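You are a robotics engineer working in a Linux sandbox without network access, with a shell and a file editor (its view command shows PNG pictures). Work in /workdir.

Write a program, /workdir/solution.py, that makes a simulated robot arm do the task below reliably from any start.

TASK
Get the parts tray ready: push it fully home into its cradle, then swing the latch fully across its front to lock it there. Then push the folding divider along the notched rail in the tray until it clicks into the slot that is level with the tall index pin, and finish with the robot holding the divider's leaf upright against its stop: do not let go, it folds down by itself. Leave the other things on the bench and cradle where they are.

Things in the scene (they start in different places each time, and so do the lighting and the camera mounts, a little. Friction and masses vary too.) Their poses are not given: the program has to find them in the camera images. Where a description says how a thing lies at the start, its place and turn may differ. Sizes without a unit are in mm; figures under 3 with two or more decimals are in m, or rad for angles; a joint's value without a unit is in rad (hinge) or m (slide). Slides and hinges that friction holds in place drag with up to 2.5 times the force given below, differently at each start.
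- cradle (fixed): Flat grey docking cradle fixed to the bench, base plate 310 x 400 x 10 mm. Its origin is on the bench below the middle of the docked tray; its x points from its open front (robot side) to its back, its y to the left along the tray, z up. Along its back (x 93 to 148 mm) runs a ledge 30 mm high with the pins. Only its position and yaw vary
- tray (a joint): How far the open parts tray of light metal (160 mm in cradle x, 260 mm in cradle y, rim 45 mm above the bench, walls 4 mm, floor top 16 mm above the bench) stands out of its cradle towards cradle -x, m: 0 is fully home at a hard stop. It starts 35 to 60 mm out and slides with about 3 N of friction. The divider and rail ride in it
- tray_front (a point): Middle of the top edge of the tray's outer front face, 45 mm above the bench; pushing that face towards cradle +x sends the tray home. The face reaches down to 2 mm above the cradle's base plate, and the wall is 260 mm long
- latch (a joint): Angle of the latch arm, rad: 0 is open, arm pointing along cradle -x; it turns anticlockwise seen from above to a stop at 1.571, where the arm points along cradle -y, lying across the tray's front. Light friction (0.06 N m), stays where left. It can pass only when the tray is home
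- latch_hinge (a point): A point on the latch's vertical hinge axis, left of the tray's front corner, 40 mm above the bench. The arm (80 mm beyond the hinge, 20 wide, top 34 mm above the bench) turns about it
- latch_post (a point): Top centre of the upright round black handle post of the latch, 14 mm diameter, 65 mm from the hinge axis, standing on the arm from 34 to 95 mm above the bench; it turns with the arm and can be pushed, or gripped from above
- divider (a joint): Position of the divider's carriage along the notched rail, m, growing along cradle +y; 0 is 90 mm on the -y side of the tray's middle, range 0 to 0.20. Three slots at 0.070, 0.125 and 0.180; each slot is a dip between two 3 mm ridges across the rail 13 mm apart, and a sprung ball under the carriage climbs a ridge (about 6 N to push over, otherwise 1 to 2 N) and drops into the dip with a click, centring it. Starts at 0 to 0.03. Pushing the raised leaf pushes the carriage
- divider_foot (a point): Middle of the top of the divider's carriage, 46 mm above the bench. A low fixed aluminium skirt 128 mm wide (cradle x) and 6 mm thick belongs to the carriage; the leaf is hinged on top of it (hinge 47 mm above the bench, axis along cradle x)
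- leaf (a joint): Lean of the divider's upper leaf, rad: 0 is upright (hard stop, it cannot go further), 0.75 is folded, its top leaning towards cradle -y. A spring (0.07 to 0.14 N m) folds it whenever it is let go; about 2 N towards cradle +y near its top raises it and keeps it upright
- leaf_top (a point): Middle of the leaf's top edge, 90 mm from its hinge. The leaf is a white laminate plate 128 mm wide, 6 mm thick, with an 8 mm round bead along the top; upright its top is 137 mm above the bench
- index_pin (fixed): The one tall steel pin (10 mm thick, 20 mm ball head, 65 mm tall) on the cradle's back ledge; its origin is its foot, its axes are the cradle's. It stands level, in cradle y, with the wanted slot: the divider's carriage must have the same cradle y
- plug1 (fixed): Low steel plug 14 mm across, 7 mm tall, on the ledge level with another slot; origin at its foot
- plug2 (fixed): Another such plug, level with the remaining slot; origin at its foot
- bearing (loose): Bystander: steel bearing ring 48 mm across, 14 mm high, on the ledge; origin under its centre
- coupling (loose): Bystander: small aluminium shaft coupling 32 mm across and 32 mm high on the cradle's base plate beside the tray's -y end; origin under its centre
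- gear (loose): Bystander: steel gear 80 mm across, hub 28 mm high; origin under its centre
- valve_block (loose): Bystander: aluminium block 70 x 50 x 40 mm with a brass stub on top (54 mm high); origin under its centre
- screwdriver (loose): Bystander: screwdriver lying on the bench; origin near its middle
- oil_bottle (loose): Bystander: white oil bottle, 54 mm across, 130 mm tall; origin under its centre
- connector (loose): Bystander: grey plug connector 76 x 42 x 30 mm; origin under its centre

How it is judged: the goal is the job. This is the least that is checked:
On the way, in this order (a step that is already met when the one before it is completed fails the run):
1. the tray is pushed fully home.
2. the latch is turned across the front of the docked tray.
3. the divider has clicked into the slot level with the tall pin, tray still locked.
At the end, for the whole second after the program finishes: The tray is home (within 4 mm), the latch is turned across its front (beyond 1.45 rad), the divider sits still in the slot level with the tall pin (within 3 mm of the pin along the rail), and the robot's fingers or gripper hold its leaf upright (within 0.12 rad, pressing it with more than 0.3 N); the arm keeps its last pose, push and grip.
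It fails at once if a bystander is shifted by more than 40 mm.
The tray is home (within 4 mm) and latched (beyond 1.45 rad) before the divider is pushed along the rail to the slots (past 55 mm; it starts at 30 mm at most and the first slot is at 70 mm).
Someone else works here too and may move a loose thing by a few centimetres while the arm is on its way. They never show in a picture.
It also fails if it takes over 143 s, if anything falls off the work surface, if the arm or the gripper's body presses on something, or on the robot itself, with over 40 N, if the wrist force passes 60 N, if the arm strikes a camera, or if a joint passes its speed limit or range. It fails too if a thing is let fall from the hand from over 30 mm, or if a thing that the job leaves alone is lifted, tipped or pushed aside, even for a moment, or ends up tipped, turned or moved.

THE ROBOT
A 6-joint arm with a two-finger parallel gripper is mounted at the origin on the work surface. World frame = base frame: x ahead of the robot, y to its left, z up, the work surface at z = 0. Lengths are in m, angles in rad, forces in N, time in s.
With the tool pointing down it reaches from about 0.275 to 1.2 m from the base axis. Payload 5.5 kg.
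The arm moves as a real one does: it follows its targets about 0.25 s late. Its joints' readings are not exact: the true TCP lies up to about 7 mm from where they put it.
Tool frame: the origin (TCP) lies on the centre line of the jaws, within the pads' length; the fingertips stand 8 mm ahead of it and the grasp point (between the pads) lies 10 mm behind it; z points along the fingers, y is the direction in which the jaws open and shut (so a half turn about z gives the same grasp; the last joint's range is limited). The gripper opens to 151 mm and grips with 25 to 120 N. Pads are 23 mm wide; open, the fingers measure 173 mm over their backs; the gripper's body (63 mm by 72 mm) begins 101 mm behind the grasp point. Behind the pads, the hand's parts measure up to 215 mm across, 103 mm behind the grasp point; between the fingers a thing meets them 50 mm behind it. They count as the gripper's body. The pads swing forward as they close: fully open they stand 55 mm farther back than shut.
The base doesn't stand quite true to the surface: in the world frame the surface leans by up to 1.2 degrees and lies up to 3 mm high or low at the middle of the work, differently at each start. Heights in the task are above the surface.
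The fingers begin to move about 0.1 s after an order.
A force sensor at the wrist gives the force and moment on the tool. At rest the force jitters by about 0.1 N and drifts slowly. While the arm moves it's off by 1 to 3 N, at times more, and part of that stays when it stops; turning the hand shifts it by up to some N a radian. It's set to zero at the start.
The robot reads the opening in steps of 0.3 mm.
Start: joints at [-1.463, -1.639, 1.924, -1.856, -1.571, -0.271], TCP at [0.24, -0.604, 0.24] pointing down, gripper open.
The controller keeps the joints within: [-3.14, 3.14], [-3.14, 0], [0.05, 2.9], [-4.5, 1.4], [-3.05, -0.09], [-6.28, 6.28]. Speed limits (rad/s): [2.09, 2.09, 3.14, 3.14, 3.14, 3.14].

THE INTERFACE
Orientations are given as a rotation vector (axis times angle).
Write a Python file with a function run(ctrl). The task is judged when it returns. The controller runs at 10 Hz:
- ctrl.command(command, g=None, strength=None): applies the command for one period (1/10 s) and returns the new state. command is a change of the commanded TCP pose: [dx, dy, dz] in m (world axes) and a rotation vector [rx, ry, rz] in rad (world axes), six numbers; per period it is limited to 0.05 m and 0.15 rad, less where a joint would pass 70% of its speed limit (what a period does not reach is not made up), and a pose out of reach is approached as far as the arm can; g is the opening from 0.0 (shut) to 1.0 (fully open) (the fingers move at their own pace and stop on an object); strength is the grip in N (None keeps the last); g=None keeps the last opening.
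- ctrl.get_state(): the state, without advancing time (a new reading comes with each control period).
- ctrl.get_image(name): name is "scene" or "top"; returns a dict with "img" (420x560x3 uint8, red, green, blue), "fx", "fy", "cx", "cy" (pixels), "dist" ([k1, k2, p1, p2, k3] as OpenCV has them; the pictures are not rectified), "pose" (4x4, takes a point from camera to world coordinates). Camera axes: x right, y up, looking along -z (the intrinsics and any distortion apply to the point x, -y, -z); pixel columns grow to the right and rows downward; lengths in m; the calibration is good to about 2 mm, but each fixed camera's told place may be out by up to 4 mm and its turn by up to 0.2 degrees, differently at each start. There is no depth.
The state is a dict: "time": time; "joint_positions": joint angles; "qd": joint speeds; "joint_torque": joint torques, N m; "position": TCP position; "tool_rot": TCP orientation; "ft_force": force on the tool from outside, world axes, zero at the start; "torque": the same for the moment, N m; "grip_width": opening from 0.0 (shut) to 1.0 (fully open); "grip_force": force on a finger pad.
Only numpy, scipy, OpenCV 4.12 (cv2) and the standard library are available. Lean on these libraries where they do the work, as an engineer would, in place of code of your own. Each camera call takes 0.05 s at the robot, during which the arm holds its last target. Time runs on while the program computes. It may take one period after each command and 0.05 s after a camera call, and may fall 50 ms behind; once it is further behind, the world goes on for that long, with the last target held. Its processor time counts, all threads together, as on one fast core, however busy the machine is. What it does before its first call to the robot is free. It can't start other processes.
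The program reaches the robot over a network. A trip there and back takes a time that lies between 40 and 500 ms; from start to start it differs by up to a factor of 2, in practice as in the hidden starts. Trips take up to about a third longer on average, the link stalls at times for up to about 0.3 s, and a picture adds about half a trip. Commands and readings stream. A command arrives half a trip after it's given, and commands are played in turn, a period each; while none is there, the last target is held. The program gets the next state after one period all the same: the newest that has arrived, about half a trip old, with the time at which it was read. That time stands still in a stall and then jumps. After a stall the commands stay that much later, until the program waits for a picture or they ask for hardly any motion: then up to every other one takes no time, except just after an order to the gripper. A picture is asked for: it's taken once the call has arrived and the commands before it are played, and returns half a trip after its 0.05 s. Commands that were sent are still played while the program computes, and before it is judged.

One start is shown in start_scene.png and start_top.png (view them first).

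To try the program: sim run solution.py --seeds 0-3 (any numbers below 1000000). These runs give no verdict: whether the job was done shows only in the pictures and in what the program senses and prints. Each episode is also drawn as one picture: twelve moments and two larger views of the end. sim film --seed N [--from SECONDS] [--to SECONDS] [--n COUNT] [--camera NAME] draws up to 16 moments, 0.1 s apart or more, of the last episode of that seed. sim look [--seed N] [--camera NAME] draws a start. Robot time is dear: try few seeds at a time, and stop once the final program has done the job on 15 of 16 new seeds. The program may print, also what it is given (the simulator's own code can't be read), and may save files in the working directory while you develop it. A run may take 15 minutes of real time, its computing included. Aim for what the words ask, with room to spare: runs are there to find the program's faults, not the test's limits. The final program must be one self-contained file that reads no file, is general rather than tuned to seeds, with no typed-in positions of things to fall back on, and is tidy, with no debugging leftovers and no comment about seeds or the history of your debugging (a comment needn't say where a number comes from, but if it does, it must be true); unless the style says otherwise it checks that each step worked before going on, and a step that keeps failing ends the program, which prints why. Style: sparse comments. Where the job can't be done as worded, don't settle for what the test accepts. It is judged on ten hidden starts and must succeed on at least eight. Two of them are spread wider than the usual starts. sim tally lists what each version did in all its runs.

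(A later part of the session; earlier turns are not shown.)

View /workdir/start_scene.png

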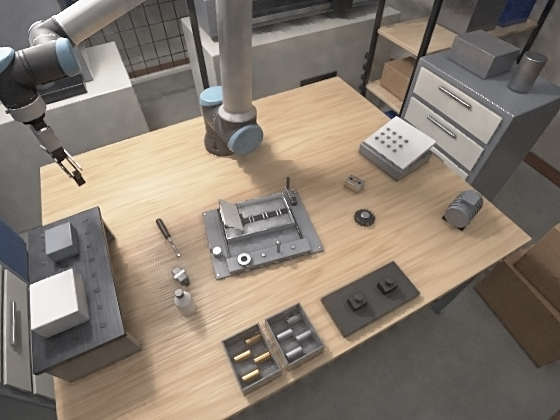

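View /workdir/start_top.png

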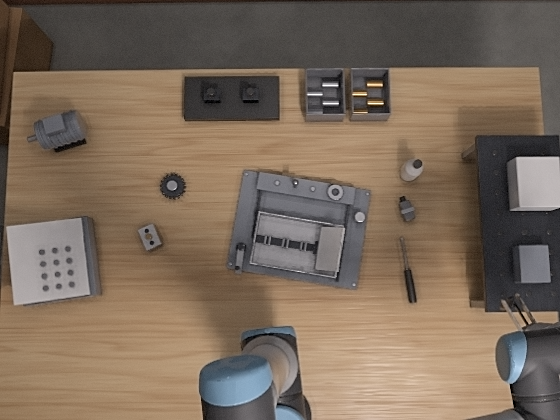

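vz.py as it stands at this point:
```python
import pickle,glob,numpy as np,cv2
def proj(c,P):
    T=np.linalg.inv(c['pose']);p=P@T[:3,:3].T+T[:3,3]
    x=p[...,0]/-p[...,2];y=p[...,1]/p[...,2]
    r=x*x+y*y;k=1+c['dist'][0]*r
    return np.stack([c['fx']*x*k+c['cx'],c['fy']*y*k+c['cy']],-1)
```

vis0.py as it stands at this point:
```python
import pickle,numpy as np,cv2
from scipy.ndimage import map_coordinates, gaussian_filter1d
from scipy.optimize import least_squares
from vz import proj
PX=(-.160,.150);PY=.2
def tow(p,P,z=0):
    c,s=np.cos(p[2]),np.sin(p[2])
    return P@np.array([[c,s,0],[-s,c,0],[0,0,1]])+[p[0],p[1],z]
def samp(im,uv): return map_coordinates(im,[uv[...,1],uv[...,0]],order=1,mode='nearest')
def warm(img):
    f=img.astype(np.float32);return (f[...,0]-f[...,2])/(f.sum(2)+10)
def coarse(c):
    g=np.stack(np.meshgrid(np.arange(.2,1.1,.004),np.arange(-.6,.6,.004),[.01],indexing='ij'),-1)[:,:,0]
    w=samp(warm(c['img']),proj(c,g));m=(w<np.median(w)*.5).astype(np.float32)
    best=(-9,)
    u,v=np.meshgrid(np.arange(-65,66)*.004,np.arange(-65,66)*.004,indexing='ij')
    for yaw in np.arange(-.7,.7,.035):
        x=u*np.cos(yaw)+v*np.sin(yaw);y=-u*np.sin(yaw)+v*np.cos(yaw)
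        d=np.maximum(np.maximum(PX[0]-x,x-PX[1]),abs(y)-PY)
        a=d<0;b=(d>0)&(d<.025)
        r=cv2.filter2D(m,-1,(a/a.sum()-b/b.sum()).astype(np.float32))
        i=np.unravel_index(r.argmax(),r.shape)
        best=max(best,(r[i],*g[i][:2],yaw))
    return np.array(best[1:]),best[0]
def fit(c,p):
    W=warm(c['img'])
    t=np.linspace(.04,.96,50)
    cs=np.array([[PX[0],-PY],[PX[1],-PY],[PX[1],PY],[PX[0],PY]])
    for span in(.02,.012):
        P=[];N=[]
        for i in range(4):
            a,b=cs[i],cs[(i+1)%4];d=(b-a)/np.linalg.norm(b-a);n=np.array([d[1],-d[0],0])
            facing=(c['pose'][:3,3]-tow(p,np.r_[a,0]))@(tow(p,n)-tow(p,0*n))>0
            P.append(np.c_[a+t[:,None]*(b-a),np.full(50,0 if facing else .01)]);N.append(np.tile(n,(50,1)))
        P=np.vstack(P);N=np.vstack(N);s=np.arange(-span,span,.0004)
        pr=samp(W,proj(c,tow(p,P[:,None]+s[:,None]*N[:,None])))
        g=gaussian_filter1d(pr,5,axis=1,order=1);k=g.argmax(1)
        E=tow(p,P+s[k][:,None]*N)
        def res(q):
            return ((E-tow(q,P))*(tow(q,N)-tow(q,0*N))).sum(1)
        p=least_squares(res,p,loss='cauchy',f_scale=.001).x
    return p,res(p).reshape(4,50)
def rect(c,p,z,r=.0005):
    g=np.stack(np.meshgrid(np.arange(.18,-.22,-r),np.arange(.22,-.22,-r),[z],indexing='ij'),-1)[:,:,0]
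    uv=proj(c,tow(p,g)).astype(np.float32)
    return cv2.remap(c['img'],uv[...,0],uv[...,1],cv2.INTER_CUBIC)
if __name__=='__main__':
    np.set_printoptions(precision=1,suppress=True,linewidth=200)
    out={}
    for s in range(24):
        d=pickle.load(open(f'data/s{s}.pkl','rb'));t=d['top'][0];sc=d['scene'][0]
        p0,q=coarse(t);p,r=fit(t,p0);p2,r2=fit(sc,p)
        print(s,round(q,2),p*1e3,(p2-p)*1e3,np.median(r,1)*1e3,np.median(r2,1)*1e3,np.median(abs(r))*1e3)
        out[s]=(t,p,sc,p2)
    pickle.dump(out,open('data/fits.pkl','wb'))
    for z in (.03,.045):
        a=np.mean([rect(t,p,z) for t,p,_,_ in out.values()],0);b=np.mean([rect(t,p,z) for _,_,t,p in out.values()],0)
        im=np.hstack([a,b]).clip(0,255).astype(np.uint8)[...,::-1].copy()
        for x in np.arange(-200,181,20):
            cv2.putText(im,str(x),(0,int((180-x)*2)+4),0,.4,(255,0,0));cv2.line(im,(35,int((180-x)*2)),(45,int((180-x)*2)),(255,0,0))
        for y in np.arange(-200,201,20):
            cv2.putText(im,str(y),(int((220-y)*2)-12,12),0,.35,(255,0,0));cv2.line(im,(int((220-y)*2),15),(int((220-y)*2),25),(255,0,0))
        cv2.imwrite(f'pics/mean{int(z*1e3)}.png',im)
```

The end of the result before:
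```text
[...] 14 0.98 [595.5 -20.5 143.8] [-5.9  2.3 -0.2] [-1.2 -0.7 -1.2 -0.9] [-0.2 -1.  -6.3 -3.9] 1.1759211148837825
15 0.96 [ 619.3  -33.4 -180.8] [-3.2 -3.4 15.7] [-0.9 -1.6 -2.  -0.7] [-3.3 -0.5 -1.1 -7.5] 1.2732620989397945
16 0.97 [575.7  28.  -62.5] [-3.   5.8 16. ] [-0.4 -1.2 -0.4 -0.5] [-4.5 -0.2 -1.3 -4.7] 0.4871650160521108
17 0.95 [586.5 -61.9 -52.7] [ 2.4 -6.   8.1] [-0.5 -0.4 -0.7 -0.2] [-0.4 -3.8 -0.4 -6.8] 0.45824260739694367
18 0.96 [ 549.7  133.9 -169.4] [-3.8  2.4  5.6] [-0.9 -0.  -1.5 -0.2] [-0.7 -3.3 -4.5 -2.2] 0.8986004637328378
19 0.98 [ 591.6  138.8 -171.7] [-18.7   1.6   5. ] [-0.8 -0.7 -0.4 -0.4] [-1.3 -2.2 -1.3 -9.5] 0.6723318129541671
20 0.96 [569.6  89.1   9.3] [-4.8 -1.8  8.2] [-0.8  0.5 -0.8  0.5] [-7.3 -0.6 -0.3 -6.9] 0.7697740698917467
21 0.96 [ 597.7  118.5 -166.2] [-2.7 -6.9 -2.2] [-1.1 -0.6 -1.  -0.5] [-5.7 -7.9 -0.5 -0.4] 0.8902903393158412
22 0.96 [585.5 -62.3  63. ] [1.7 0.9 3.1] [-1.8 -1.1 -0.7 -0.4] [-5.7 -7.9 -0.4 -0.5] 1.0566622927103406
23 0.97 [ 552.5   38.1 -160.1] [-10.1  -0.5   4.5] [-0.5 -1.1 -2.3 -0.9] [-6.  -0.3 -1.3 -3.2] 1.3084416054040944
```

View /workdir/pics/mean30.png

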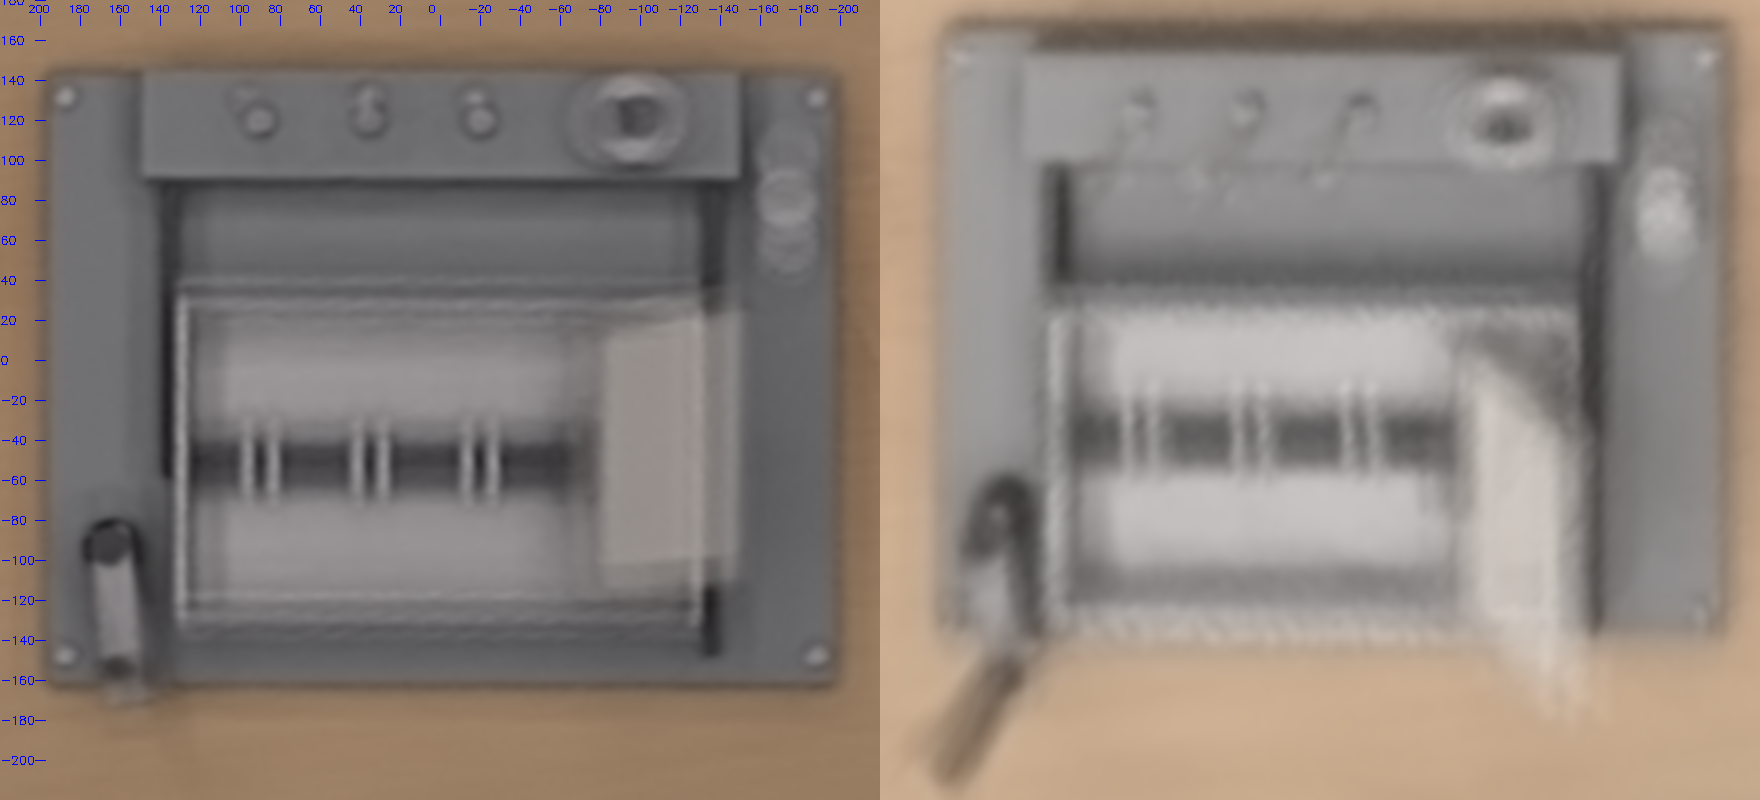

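```bash
cd /workdir; python3 - <<'E'
v=open('vis0.py').read().split("if __name__")[0].replace("from vz import proj\n","")
z=open('vz.py').read()
open('exp1.py','w').write(z+v+'''
from scipy.spatial.transform import Rotation as Rot
def run(ctrl):
    t=ctrl.get_image('top');p,_=fit(t,coarse(t)[0]);print(p)
    S=ctrl.get_state();cmd=S['position'].copy();R=Rot.from_rotvec(S['tool_rot']);log=[];ims=[];tag=['']
    def step(d,r=np.zeros(3),g=None):
        nonlocal S,cmd
        S=ctrl.command(np.r_[d,r],g,60 if g is not None else None);cmd=cmd+d;log.append((tag[0],cmd.copy(),dict(S)))
    def wait(n):
        for _ in range(n): step(np.zeros(3))
    def move(P,yaw,v=.25):
        nonlocal R
        Rn=Rot.from_euler('z',yaw)*Rot.from_euler('x',np.pi);r=(Rn*R.inv()).as_rotvec();R=Rn
        d=P-cmd;n=int(max(np.linalg.norm(d)/v*15,np.linalg.norm(r)*15,4))
        w=np.diff((1-np.cos(np.linspace(0,np.pi,n+1)))/2)
        for k in w: step(d*k,r*k)
    def C(*a): return tow(p,np.array(a,float))
    def guard(name,d,v,dist,lim):
        wait(10);tag[0]=name;wait(3);f0=S['ft_force'].copy()
        for i in range(int(dist/v*10)):
            step(d*v/10)
            if -(S['ft_force']-f0)@d>lim:break
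        wait(12);tag[0]=''
    ex=C(1,0,0)-C(0,0,0);ey=C(0,1,0)-C(0,0,0);ez=np.array([0,0,1.])
    step(np.zeros(3),g=0.)
    move(np.array([.4,-.2,.35]),0)
    for yaw in(-.45,1.1):
        move(np.array([.85,-.17,.68]),yaw);wait(8);ims.append(ctrl.get_image('scene'))
    move(C(-.175,0,.2),p[2]);move(C(-.175,0,.032),p[2])
    guard('tray',ex,.006,.12,14)
    ims.append(ctrl.get_image('scene'));ims.append(ctrl.get_image('top'))
    move(cmd-ex*.03,p[2])
    guard('z',-ez,.003,.03,4)
    move(cmd+ez*.16,p[2])
    move(C(.045,.095,.18),p[2]+np.pi/2);move(C(.045,.095,.042),p[2]+np.pi/2)
    guard('y',ey,.003,.035,4)
    move(cmd-ey*.02,p[2]+np.pi/2);move(cmd+ez*.15,p[2]+np.pi/2)
    move(C(0,-.185,.19),p[2]+np.pi/2);move(C(0,-.185,.108),p[2]+np.pi/2)
    guard('leaf',ey,.008,.27,20)
    ims.append(ctrl.get_image('scene'));ims.append(ctrl.get_image('top'))
    pickle.dump((p,log,ims),open('data/exp1.pkl','wb'))
''')
E
time sim run exp1.py --seeds 3; ls pics
cat > plot.py <<'E'
import numpy as np,cv2
def plot(series,title,W=1500,H=300):
    im=np.full((H,W,3),255,np.uint8);X=np.concatenate([s[0] for s in series]);Y=np.concatenate([s[1] for s in series])
    x0,x1,y0,y1=X.min(),X.max()+1e-6,Y.min(),Y.max()+1e-6
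    fx=lambda x:(50+(x-x0)/(x1-x0)*(W-70));fy=lambda y:(H-20-(y-y0)/(y1-y0)*(H-40))
    def ticks(a,b,n):
        st=min(s for s in(.1,.2,.5,1,2,5,10,20,50,100) if (b-a)/s<=n);return np.arange(np.ceil(a/st)*st,b,st)
    for x in ticks(x0,x1,32): cv2.line(im,(int(fx(x)),0),(int(fx(x)),H-20),(225,)*3);cv2.putText(im,f'{x:.4g}',(int(fx(x))-10,H-5),0,.4,(0,0,0))
    for y in ticks(y0,y1,12): cv2.line(im,(50,int(fy(y))),(W,int(fy(y))),(225,)*3);cv2.putText(im,f'{y:.3g}',(2,int(fy(y))+4),0,.4,(0,0,0))
    for s,c in zip(series,[(0,0,220),(0,150,0),(220,0,0),(150,0,150),(0,150,150)]):
        P=np.c_[fx(np.array(s[0])),fy(np.array(s[1]))].astype(np.int32);cv2.polylines(im,[P],False,c,1,cv2.LINE_AA)
    cv2.putText(im,title,(60,15),0,.5,(0,0,0));return im
E
cat > a1.py <<'E'
import pickle;from plot import *
p,log,ims=pickle.load(open('data/exp1.pkl','rb'))
c,s=np.cos(p[2]),np.sin(p[2]);R=np.array([[c,-s,0],[s,c,0],[0,0,1]]);o=[]
np.set_printoptions(precision=2,suppress=True,linewidth=200)
for tag,ax in(('tray',0),('z',2),('y',1),('leaf',1)):
    L=[l for l in log if l[0]==tag]
    C=(np.array([l[1] for l in L])-[p[0],p[1],0])@R*1e3;P=(np.array([l[2]['position'] for l in L])-[p[0],p[1],0])@R*1e3;F=np.array([l[2]['ft_force'] for l in L])@R
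    o.append(plot([(P[:,ax],F[:,i]) for i in range(3)],tag))
    print(tag)
    for i in range(len(L)-24,len(L)):print(round(L[i][2]['time'],2),C[i],P[i],F[i])
cv2.imwrite('pics/p.png',np.vstack(o))
cv2.imwrite('pics/g.png',np.vstack([np.hstack([i['img'] for i in ims[k::2]]) for k in(0,1)])[...,::-1])
E
python3 a1.py
```

View /workdir/pics/p.png

View /workdir/pics/g.png

```text
seed 3: stopped at 33.25 s: the force at the wrist passed 60 N (33.25 s, 0.41 s of it while the program computed)
  peaks (forces smoothed over 0.04 s; joint_speed as a share of its limit): {'wrist_N': 60.62, 'joint_speed': 0.33}
  printed:
    [ 0.56068578 -0.01196505  0.05149546]
seed 3 drawn, picture: /workdir/pics/film_25_3.png
1 run
all_s.png
all_t.png
c0.png
c1.png
c2.png
c3.png
film_25_3.png
mean30.png
mean45.png

real	0m52.186s
user	0m0.041s
sys	0m0.015s
Traceback (most recent call last):
  File "/workdir/a1.py", line 2, in <module>
    p,log,ims=pickle.load(open('data/exp1.pkl','rb'))
                          ~~~~^^^^^^^^^^^^^^^^^^^^^^
FileNotFoundError: [Errno 2] No such file or directory: 'data/exp1.pkl'
```

```text
The path /workdir/pics/p.png does not exist. Please provide a valid path.
```

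```text
The path /workdir/pics/g.png does not exist. Please provide a valid path.
```

View /workdir/pics/film_25_3.png

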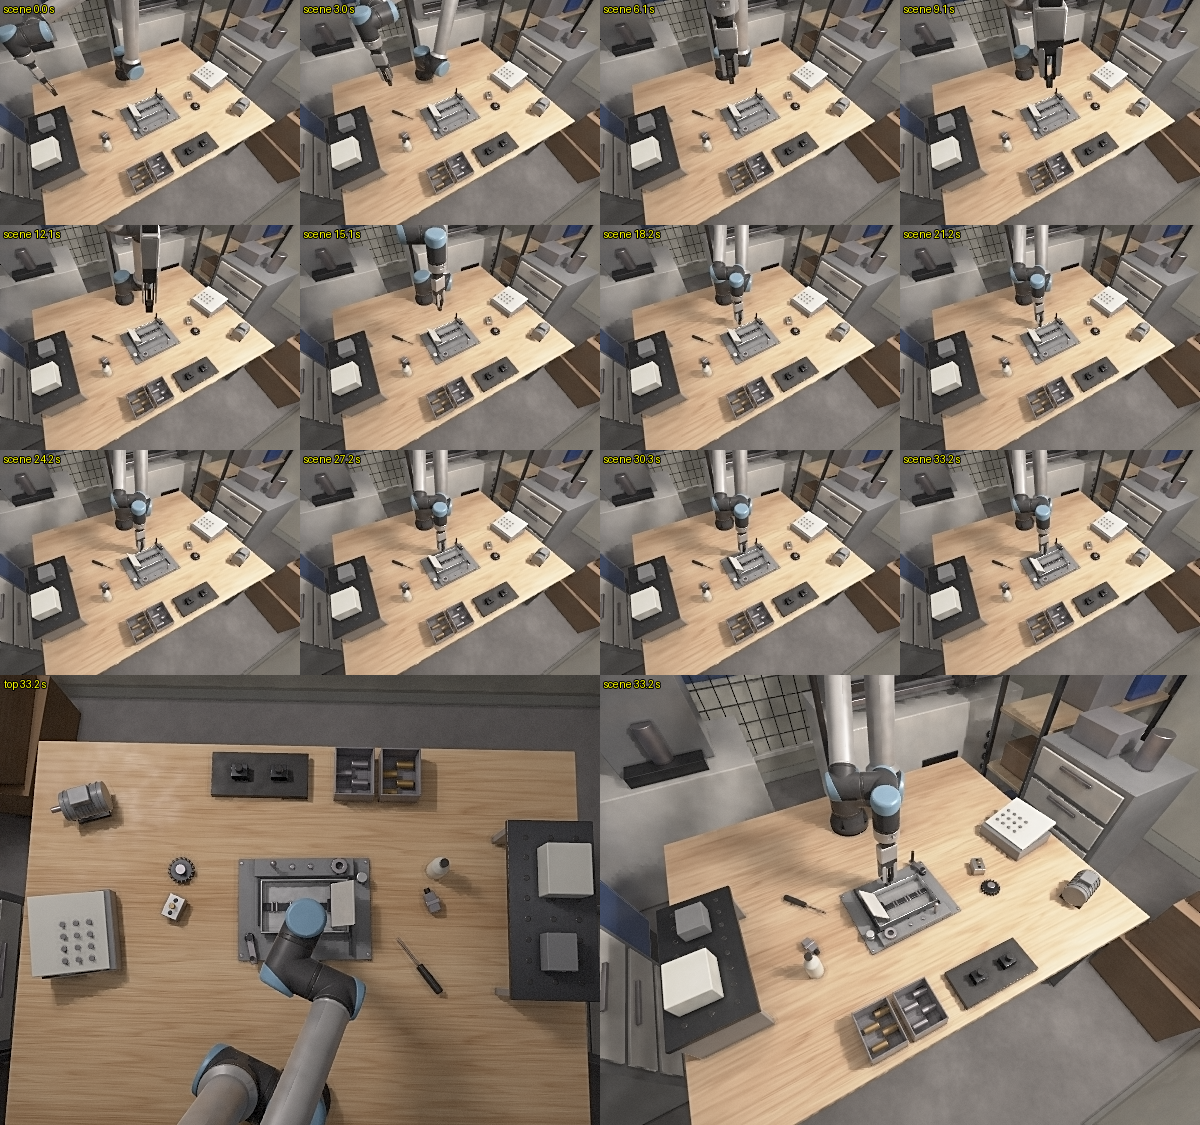

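```bash
cd /workdir; python3 - <<'E'
s=open('exp1.py').read()
a=s.split("    step(np.zeros(3),g=0.)")[0].replace("log.append((tag[0],cmd.copy(),dict(S)))","pickle.dump((tag[0],cmd.copy(),dict(S)),fh);fh.flush()").replace("log=[];","fh=open('data/exp2.log','wb');").replace("60 if g","st[0] if g").replace("tag=['']","tag=[''];st=[25]")
open('exp2.py','w').write(a+'''
    step(np.zeros(3),g=0.)
    move(np.array([.4,-.2,.35]),0)
    for yaw in(-.45,1.1):
        move(np.array([.85,-.17,.68]),yaw);wait(5);ims.append(ctrl.get_image('scene'))
    pickle.dump((p,ims),open('data/exp2.pkl','wb'))
    Y=p[2]+np.pi/2
    move(C(-.175,0,.2),Y);move(C(-.175,0,.032),Y)
    tag[0]='run';move(C(-.108,0,.032),Y,.03);tag[0]=''
    guard('back25',ex,.002,.03,14)
    x=cmd.copy()
    move(x-ex*.03,Y);step(np.zeros(3),g=.15);wait(10);move(x-ex*.018,Y)
    guard('open25',ex,.002,.02,14)
    move(x-ex*.03,Y);step(np.zeros(3),g=0.);move(x-ex*.03,p[2]);move(x-ex*.01,p[2])
    guard('side',ex,.0015,.02,5)
    move(cmd-ex*.03,p[2])
    move(cmd+ez*.16,p[2])
    move(C(0,-.185,.19),p[2]);move(C(0,-.185,.108),p[2])
    guard('leaf',ey,.008,.27,20)
    ims.append(ctrl.get_image('scene'));ims.append(ctrl.get_image('top'))
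    pickle.dump((p,ims),open('data/exp2.pkl','wb'))
''')
E
time sim run exp2.py --seeds 3
cat > a1.py <<'E'
import pickle;from plot import *
p,ims=pickle.load(open('data/exp2.pkl','rb'))
log=[];f=open('data/exp2.log','rb')
try:
    while 1:log.append(pickle.load(f))
except EOFError:pass
c,s=np.cos(p[2]),np.sin(p[2]);R=np.array([[c,-s,0],[s,c,0],[0,0,1]]);o=[]
np.set_printoptions(precision=2,suppress=True,linewidth=200)
for tag,ax in(('run',0),('back25',0),('open25',0),('side',0),('leaf',1)):
    L=[l for l in log if l[0]==tag]
    if not L:continue
    C=(np.array([l[1] for l in L])-[p[0],p[1],0])@R*1e3;P=(np.array([l[2]['position'] for l in L])-[p[0],p[1],0])@R*1e3;F=np.array([l[2]['ft_force'] for l in L])@R
    o.append(plot([(P[:,ax],F[:,i]) for i in range(3)],tag,H=400 if tag=='leaf' else 220))
    print(tag)
    if tag not in('run','leaf'):
      for i in range(max(0,len(L)-26),len(L)):print(round(L[i][2]['time'],2),C[i],P[i],F[i],round(L[i][2]['grip_width'],3),round(L[i][2]['grip_force'],1))
cv2.imwrite('pics/p.png',np.vstack(o))
cv2.imwrite('pics/g.png',np.hstack([cv2.resize(i['img'][:260,170:400],None,fx=3.5,fy=3.5,interpolation=cv2.INTER_CUBIC) for i in ims[:2]])[...,::-1])
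E
python3 a1.py
```

View /workdir/pics/p.png

View /workdir/pics/g.png

```text
seed 3: ran (91.92 s, 0.17 s of it while the program computed)
  peaks (forces smoothed over 0.04 s; joint_speed as a share of its limit): {'wrist_N': 42.31, 'joint_speed': 0.33}
  printed:
    [ 0.56068578 -0.01196505  0.05149546]
seed 3 drawn, picture: /workdir/pics/film_26_3.png
1 run
run
back25
29.59 [-90.2   0.   32. ] [-91.56  -0.17  32.  ] [-3.46 -2.1   2.07] -0.0 1.7
29.69 [-90.   0.  32.] [-91.35  -0.17  32.  ] [-3.42 -2.01  2.29] -0.0 1.7
29.79 [-89.8   0.   32. ] [-91.17  -0.18  31.99] [-3.49 -1.95  2.07] -0.0 1.7
29.89 [-89.6   0.   32. ] [-90.93  -0.2   32.03] [-3.3  -2.3   2.38] -0.0 1.7
29.99 [-89.4   0.   32. ] [-90.76  -0.18  32.01] [-3.49 -2.12  2.57] -0.0 1.7
30.09 [-89.2   0.   32. ] [-90.55  -0.18  32.  ] [-3.44 -2.21  2.66] -0.0 1.7
30.19 [-89.   0.  32.] [-90.33  -0.2   32.02] [-3.5  -2.28  2.79] -0.0 1.8
30.29 [-88.8   0.   32. ] [-90.22  -0.21  31.99] [-5.98 -2.29  4.49] -0.0 2.9
30.39 [-88.6   0.   32. ] [-90.16  -0.24  31.96] [-8.13 -2.14  6.96] -0.0 4.0
30.49 [-88.4   0.   32. ] [-90.06  -0.24  31.95] [-10.56  -1.98   9.45] -0.0 5.3
30.58 [-88.2   0.   32. ] [-90.03  -0.21  31.88] [-12.8   -1.92  11.8 ] -0.0 6.4
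30.7 [-88.   0.  32.] [-89.94  -0.2   31.84] [-14.71  -1.81  12.91] 0.0 7.4
30.79 [-87.8   0.   32. ] [-89.88  -0.2   31.8 ] [-16.83  -1.55  15.07] 0.0 8.5
30.89 [-87.6   0.   32. ] [-89.83  -0.2   31.74] [-18.61  -1.75  16.41] 0.0 9.4
30.98 [-87.6   0.   32. ] [-89.75  -0.19  31.73] [-20.87  -1.58  18.32] 0.0 10.4
31.09 [-87.6   0.   32. ] [-89.69  -0.19  31.67] [-23.22  -1.41  20.59] 0.0 11.7
31.18 [-87.6   0.   32. ] [-89.6   -0.2   31.66] [-25.35  -1.23  22.66] 0.0 12.8
31.29 [-87.6   0.   32. ] [-89.56  -0.21  31.58] [-27.41  -1.3   24.18] 0.0 13.9
31.39 [-87.6   0.   32. ] [-89.51  -0.2   31.55] [-29.29  -1.27  25.63] 0.0 14.7
31.49 [-87.6   0.   32. ] [-89.48  -0.18  31.53] [-30.38  -1.07  26.98] 0.0 15.4
31.58 [-87.6   0.   32. ] [-89.46  -0.19  31.53] [-30.86  -1.12  27.69] 0.0 15.6
31.69 [-87.6   0.   32. ] [-89.45  -0.19  31.53] [-31.25  -1.08  28.04] 0.0 15.8
31.79 [-87.6   0.   32. ] [-89.45  -0.19  31.54] [-31.44  -1.05  28.05] 0.0 15.9
31.89 [-87.6   0.   32. ] [-89.47  -0.18  31.51] [-31.38  -1.13  28.11] 0.0 15.9
31.98 [-87.6   0.   32. ] [-89.44  -0.2   31.54] [-31.37  -1.07  28.19] 0.0 15.9
32.1 [-87.6   0.   32. ] [-89.45  -0.18  31.52] [-31.57  -1.19  28.16] 0.0 15.9
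open25
37.19 [-101.8    0.    32. ] [-102.97   -0.01   32.02] [-0.05 -0.04 -0.53] 0.15 0.0
37.29 [-101.6    0.    32. ] [-102.78    0.01   32.  ] [-0.03 -0.14 -0.21] 0.15 0.0
37.39 [-101.4    0.    32. ] [-102.58   -0.02   32.02] [ 0.11 -0.13 -0.14] 0.15 0.0
37.49 [-101.2    0.    32. ] [-102.38   -0.     32.  ] [ 0.1  -0.19 -0.2 ] 0.15 0.0
37.58 [-101.    0.   32.] [-102.21   -0.01   32.01] [ 0.05 -0.2  -0.21] 0.15 0.0
37.68 [-100.8    0.    32. ] [-102.     -0.01   32.01] [ 0.12 -0.23 -0.34] 0.15 0.0
37.79 [-100.6    0.    32. ] [-101.85    0.     31.97] [-1.27 -0.3   0.44] 0.15 0.6
37.89 [-100.4    0.    32. ] [-101.76    0.01   31.93] [-3.09 -0.12  1.9 ] 0.15 1.5
37.98 [-100.2    0.    32. ] [-101.66   -0.02   31.93] [-4.86  0.1   3.39] 0.15 2.3
38.08 [-100.    0.   32.] [-101.56   -0.01   31.91] [-7.01  0.16  5.75] 0.15 3.4
38.19 [-99.8   0.   32. ] [-101.45   -0.01   31.88] [-9.61  0.16  8.3 ] 0.15 4.7
38.29 [-99.6   0.   32. ] [-101.38   -0.02   31.83] [-11.18  -0.08   9.36] 0.15 5.5
38.38 [-99.4   0.   32. ] [-101.31   -0.     31.79] [-12.86   0.09  10.72] 0.15 6.4
38.49 [-99.2   0.   32. ] [-101.23    0.01   31.75] [-15.26   0.15  13.14] 0.15 7.6
38.59 [-99.2   0.   32. ] [-101.12   -0.     31.73] [-17.22   0.22  15.03] 0.15 8.7
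38.7 [-99.2   0.   32. ] [-101.03    0.01   31.69] [-19.2    0.24  16.71] 0.15 9.7
38.79 [-99.2   0.   32. ] [-100.97   -0.     31.65] [-21.18   0.24  18.26] 0.15 10.6
38.89 [-99.2   0.   32. ] [-100.88   -0.01   31.62] [-23.33   0.22  20.21] 0.15 11.7
39.0 [-99.2   0.   32. ] [-100.82   -0.02   31.58] [-25.2    0.52  22.06] 0.15 12.7
39.08 [-99.2   0.   32. ] [-100.79    0.01   31.57] [-25.86   0.68  23.18] 0.15 13.1
39.19 [-99.2   0.   32. ] [-100.77   -0.01   31.57] [-26.68   0.77  23.87] 0.15 13.5
39.28 [-99.2   0.   32. ] [-100.75   -0.01   31.59] [-26.96   0.95  24.07] 0.15 13.6
39.39 [-99.2   0.   32. ] [-100.74   -0.     31.58] [-27.01   0.81  24.18] 0.15 13.7
39.49 [-99.2   0.   32. ] [-100.73   -0.01   31.58] [-27.04   0.82  24.26] 0.15 13.7
39.58 [-99.2   0.   32. ] [-100.76    0.     31.56] [-27.05   0.8   24.42] 0.15 13.7
39.67 [-99.2   0.   32. ] [-100.74   -0.     31.57] [-27.16   0.89  24.39] 0.15 13.7
side
47.6 [-92.5   0.   32. ] [-93.39   0.01  31.98] [-0.39 -0.27 -0.69] 0.0 0.0
47.68 [-92.35   0.    32.  ] [-93.24  -0.03  32.02] [-0.32 -0.38 -0.56] 0.0 0.0
47.8 [-92.2   0.   32. ] [-93.08  -0.01  32.  ] [-0.31 -0.49 -0.69] 0.0 0.0
47.89 [-92.05   0.    32.  ] [-92.95  -0.    31.99] [-0.15 -0.2  -0.56] -0.0 0.0
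47.98 [-91.9   0.   32. ] [-92.82   0.    32.  ] [-0.37 -0.19 -0.59] -0.0 0.0
48.09 [-91.75   0.    32.  ] [-92.63  -0.    32.01] [-0.36 -0.24 -0.71] -0.0 0.0
48.2 [-91.6   0.   32. ] [-92.48  -0.01  32.02] [-0.3  -0.18 -0.52] 0.0 0.0
48.29 [-91.45   0.    32.  ] [-92.33  -0.01  32.  ] [-0.28 -0.13 -0.63] -0.0 0.0
48.39 [-91.3   0.   32. ] [-92.18  -0.02  32.02] [-0.21  0.04 -0.57] 0.0 0.0
48.49 [-91.15   0.    32.  ] [-92.06  -0.01  31.99] [-0.46  0.04 -0.41] 0.0 0.2
48.6 [-91.   0.  32.] [-91.97  -0.    31.96] [-1.95  0.03  0.75] 0.0 0.8
48.69 [-90.85   0.    32.  ] [-91.92  -0.01  31.94] [-3.37 -0.07  2.01] 0.0 1.6
48.8 [-90.7   0.   32. ] [-91.88  -0.02  31.9 ] [-5.3  -0.05  3.77] 0.0 2.5
48.89 [-90.55   0.    32.  ] [-91.8   -0.05  31.9 ] [-6.95  0.03  5.5 ] 0.0 3.4
48.99 [-90.55   0.    32.  ] [-91.76  -0.04  31.87] [-8.79 -0.26  7.14] 0.0 4.3
49.09 [-90.55   0.    32.  ] [-91.72  -0.05  31.84] [-10.79  -0.15   9.05] 0.0 5.3
49.18 [-90.55   0.    32.  ] [-91.67  -0.07  31.83] [-12.56  -0.08  11.09] 0.0 6.2
49.29 [-90.55   0.    32.  ] [-91.6   -0.06  31.82] [-14.85  -0.07  13.39] 0.0 7.4
49.39 [-90.55   0.    32.  ] [-91.59  -0.09  31.8 ] [-16.39   0.18  15.1 ] 0.0 8.2
49.49 [-90.55   0.    32.  ] [-91.57  -0.09  31.78] [-17.41   0.07  16.15] 0.0 8.7
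49.58 [-90.55   0.    32.  ] [-91.56  -0.09  31.77] [-17.79   0.02  16.61] 0.0 8.9
49.68 [-90.55   0.    32.  ] [-91.55  -0.09  31.79] [-18.16   0.06  16.84] 0.0 9.0
49.8 [-90.55   0.    32.  ] [-91.54  -0.09  31.79] [-18.41   0.13  16.99] 0.0 9.1
49.89 [-90.55   0.    32.  ] [-91.55  -0.09  31.78] [-18.3    0.03  17.12] 0.0 9.1
49.99 [-90.55   0.    32.  ] [-91.55  -0.1   31.77] [-18.2    0.07  17.  ] 0.0 9.2
50.09 [-90.55   0.    32.  ] [-91.55  -0.1   31.78] [-18.32   0.13  17.07] 0.0 9.2
leaf

real	3m10.987s
user	0m0.043s
sys	0m0.012s
```

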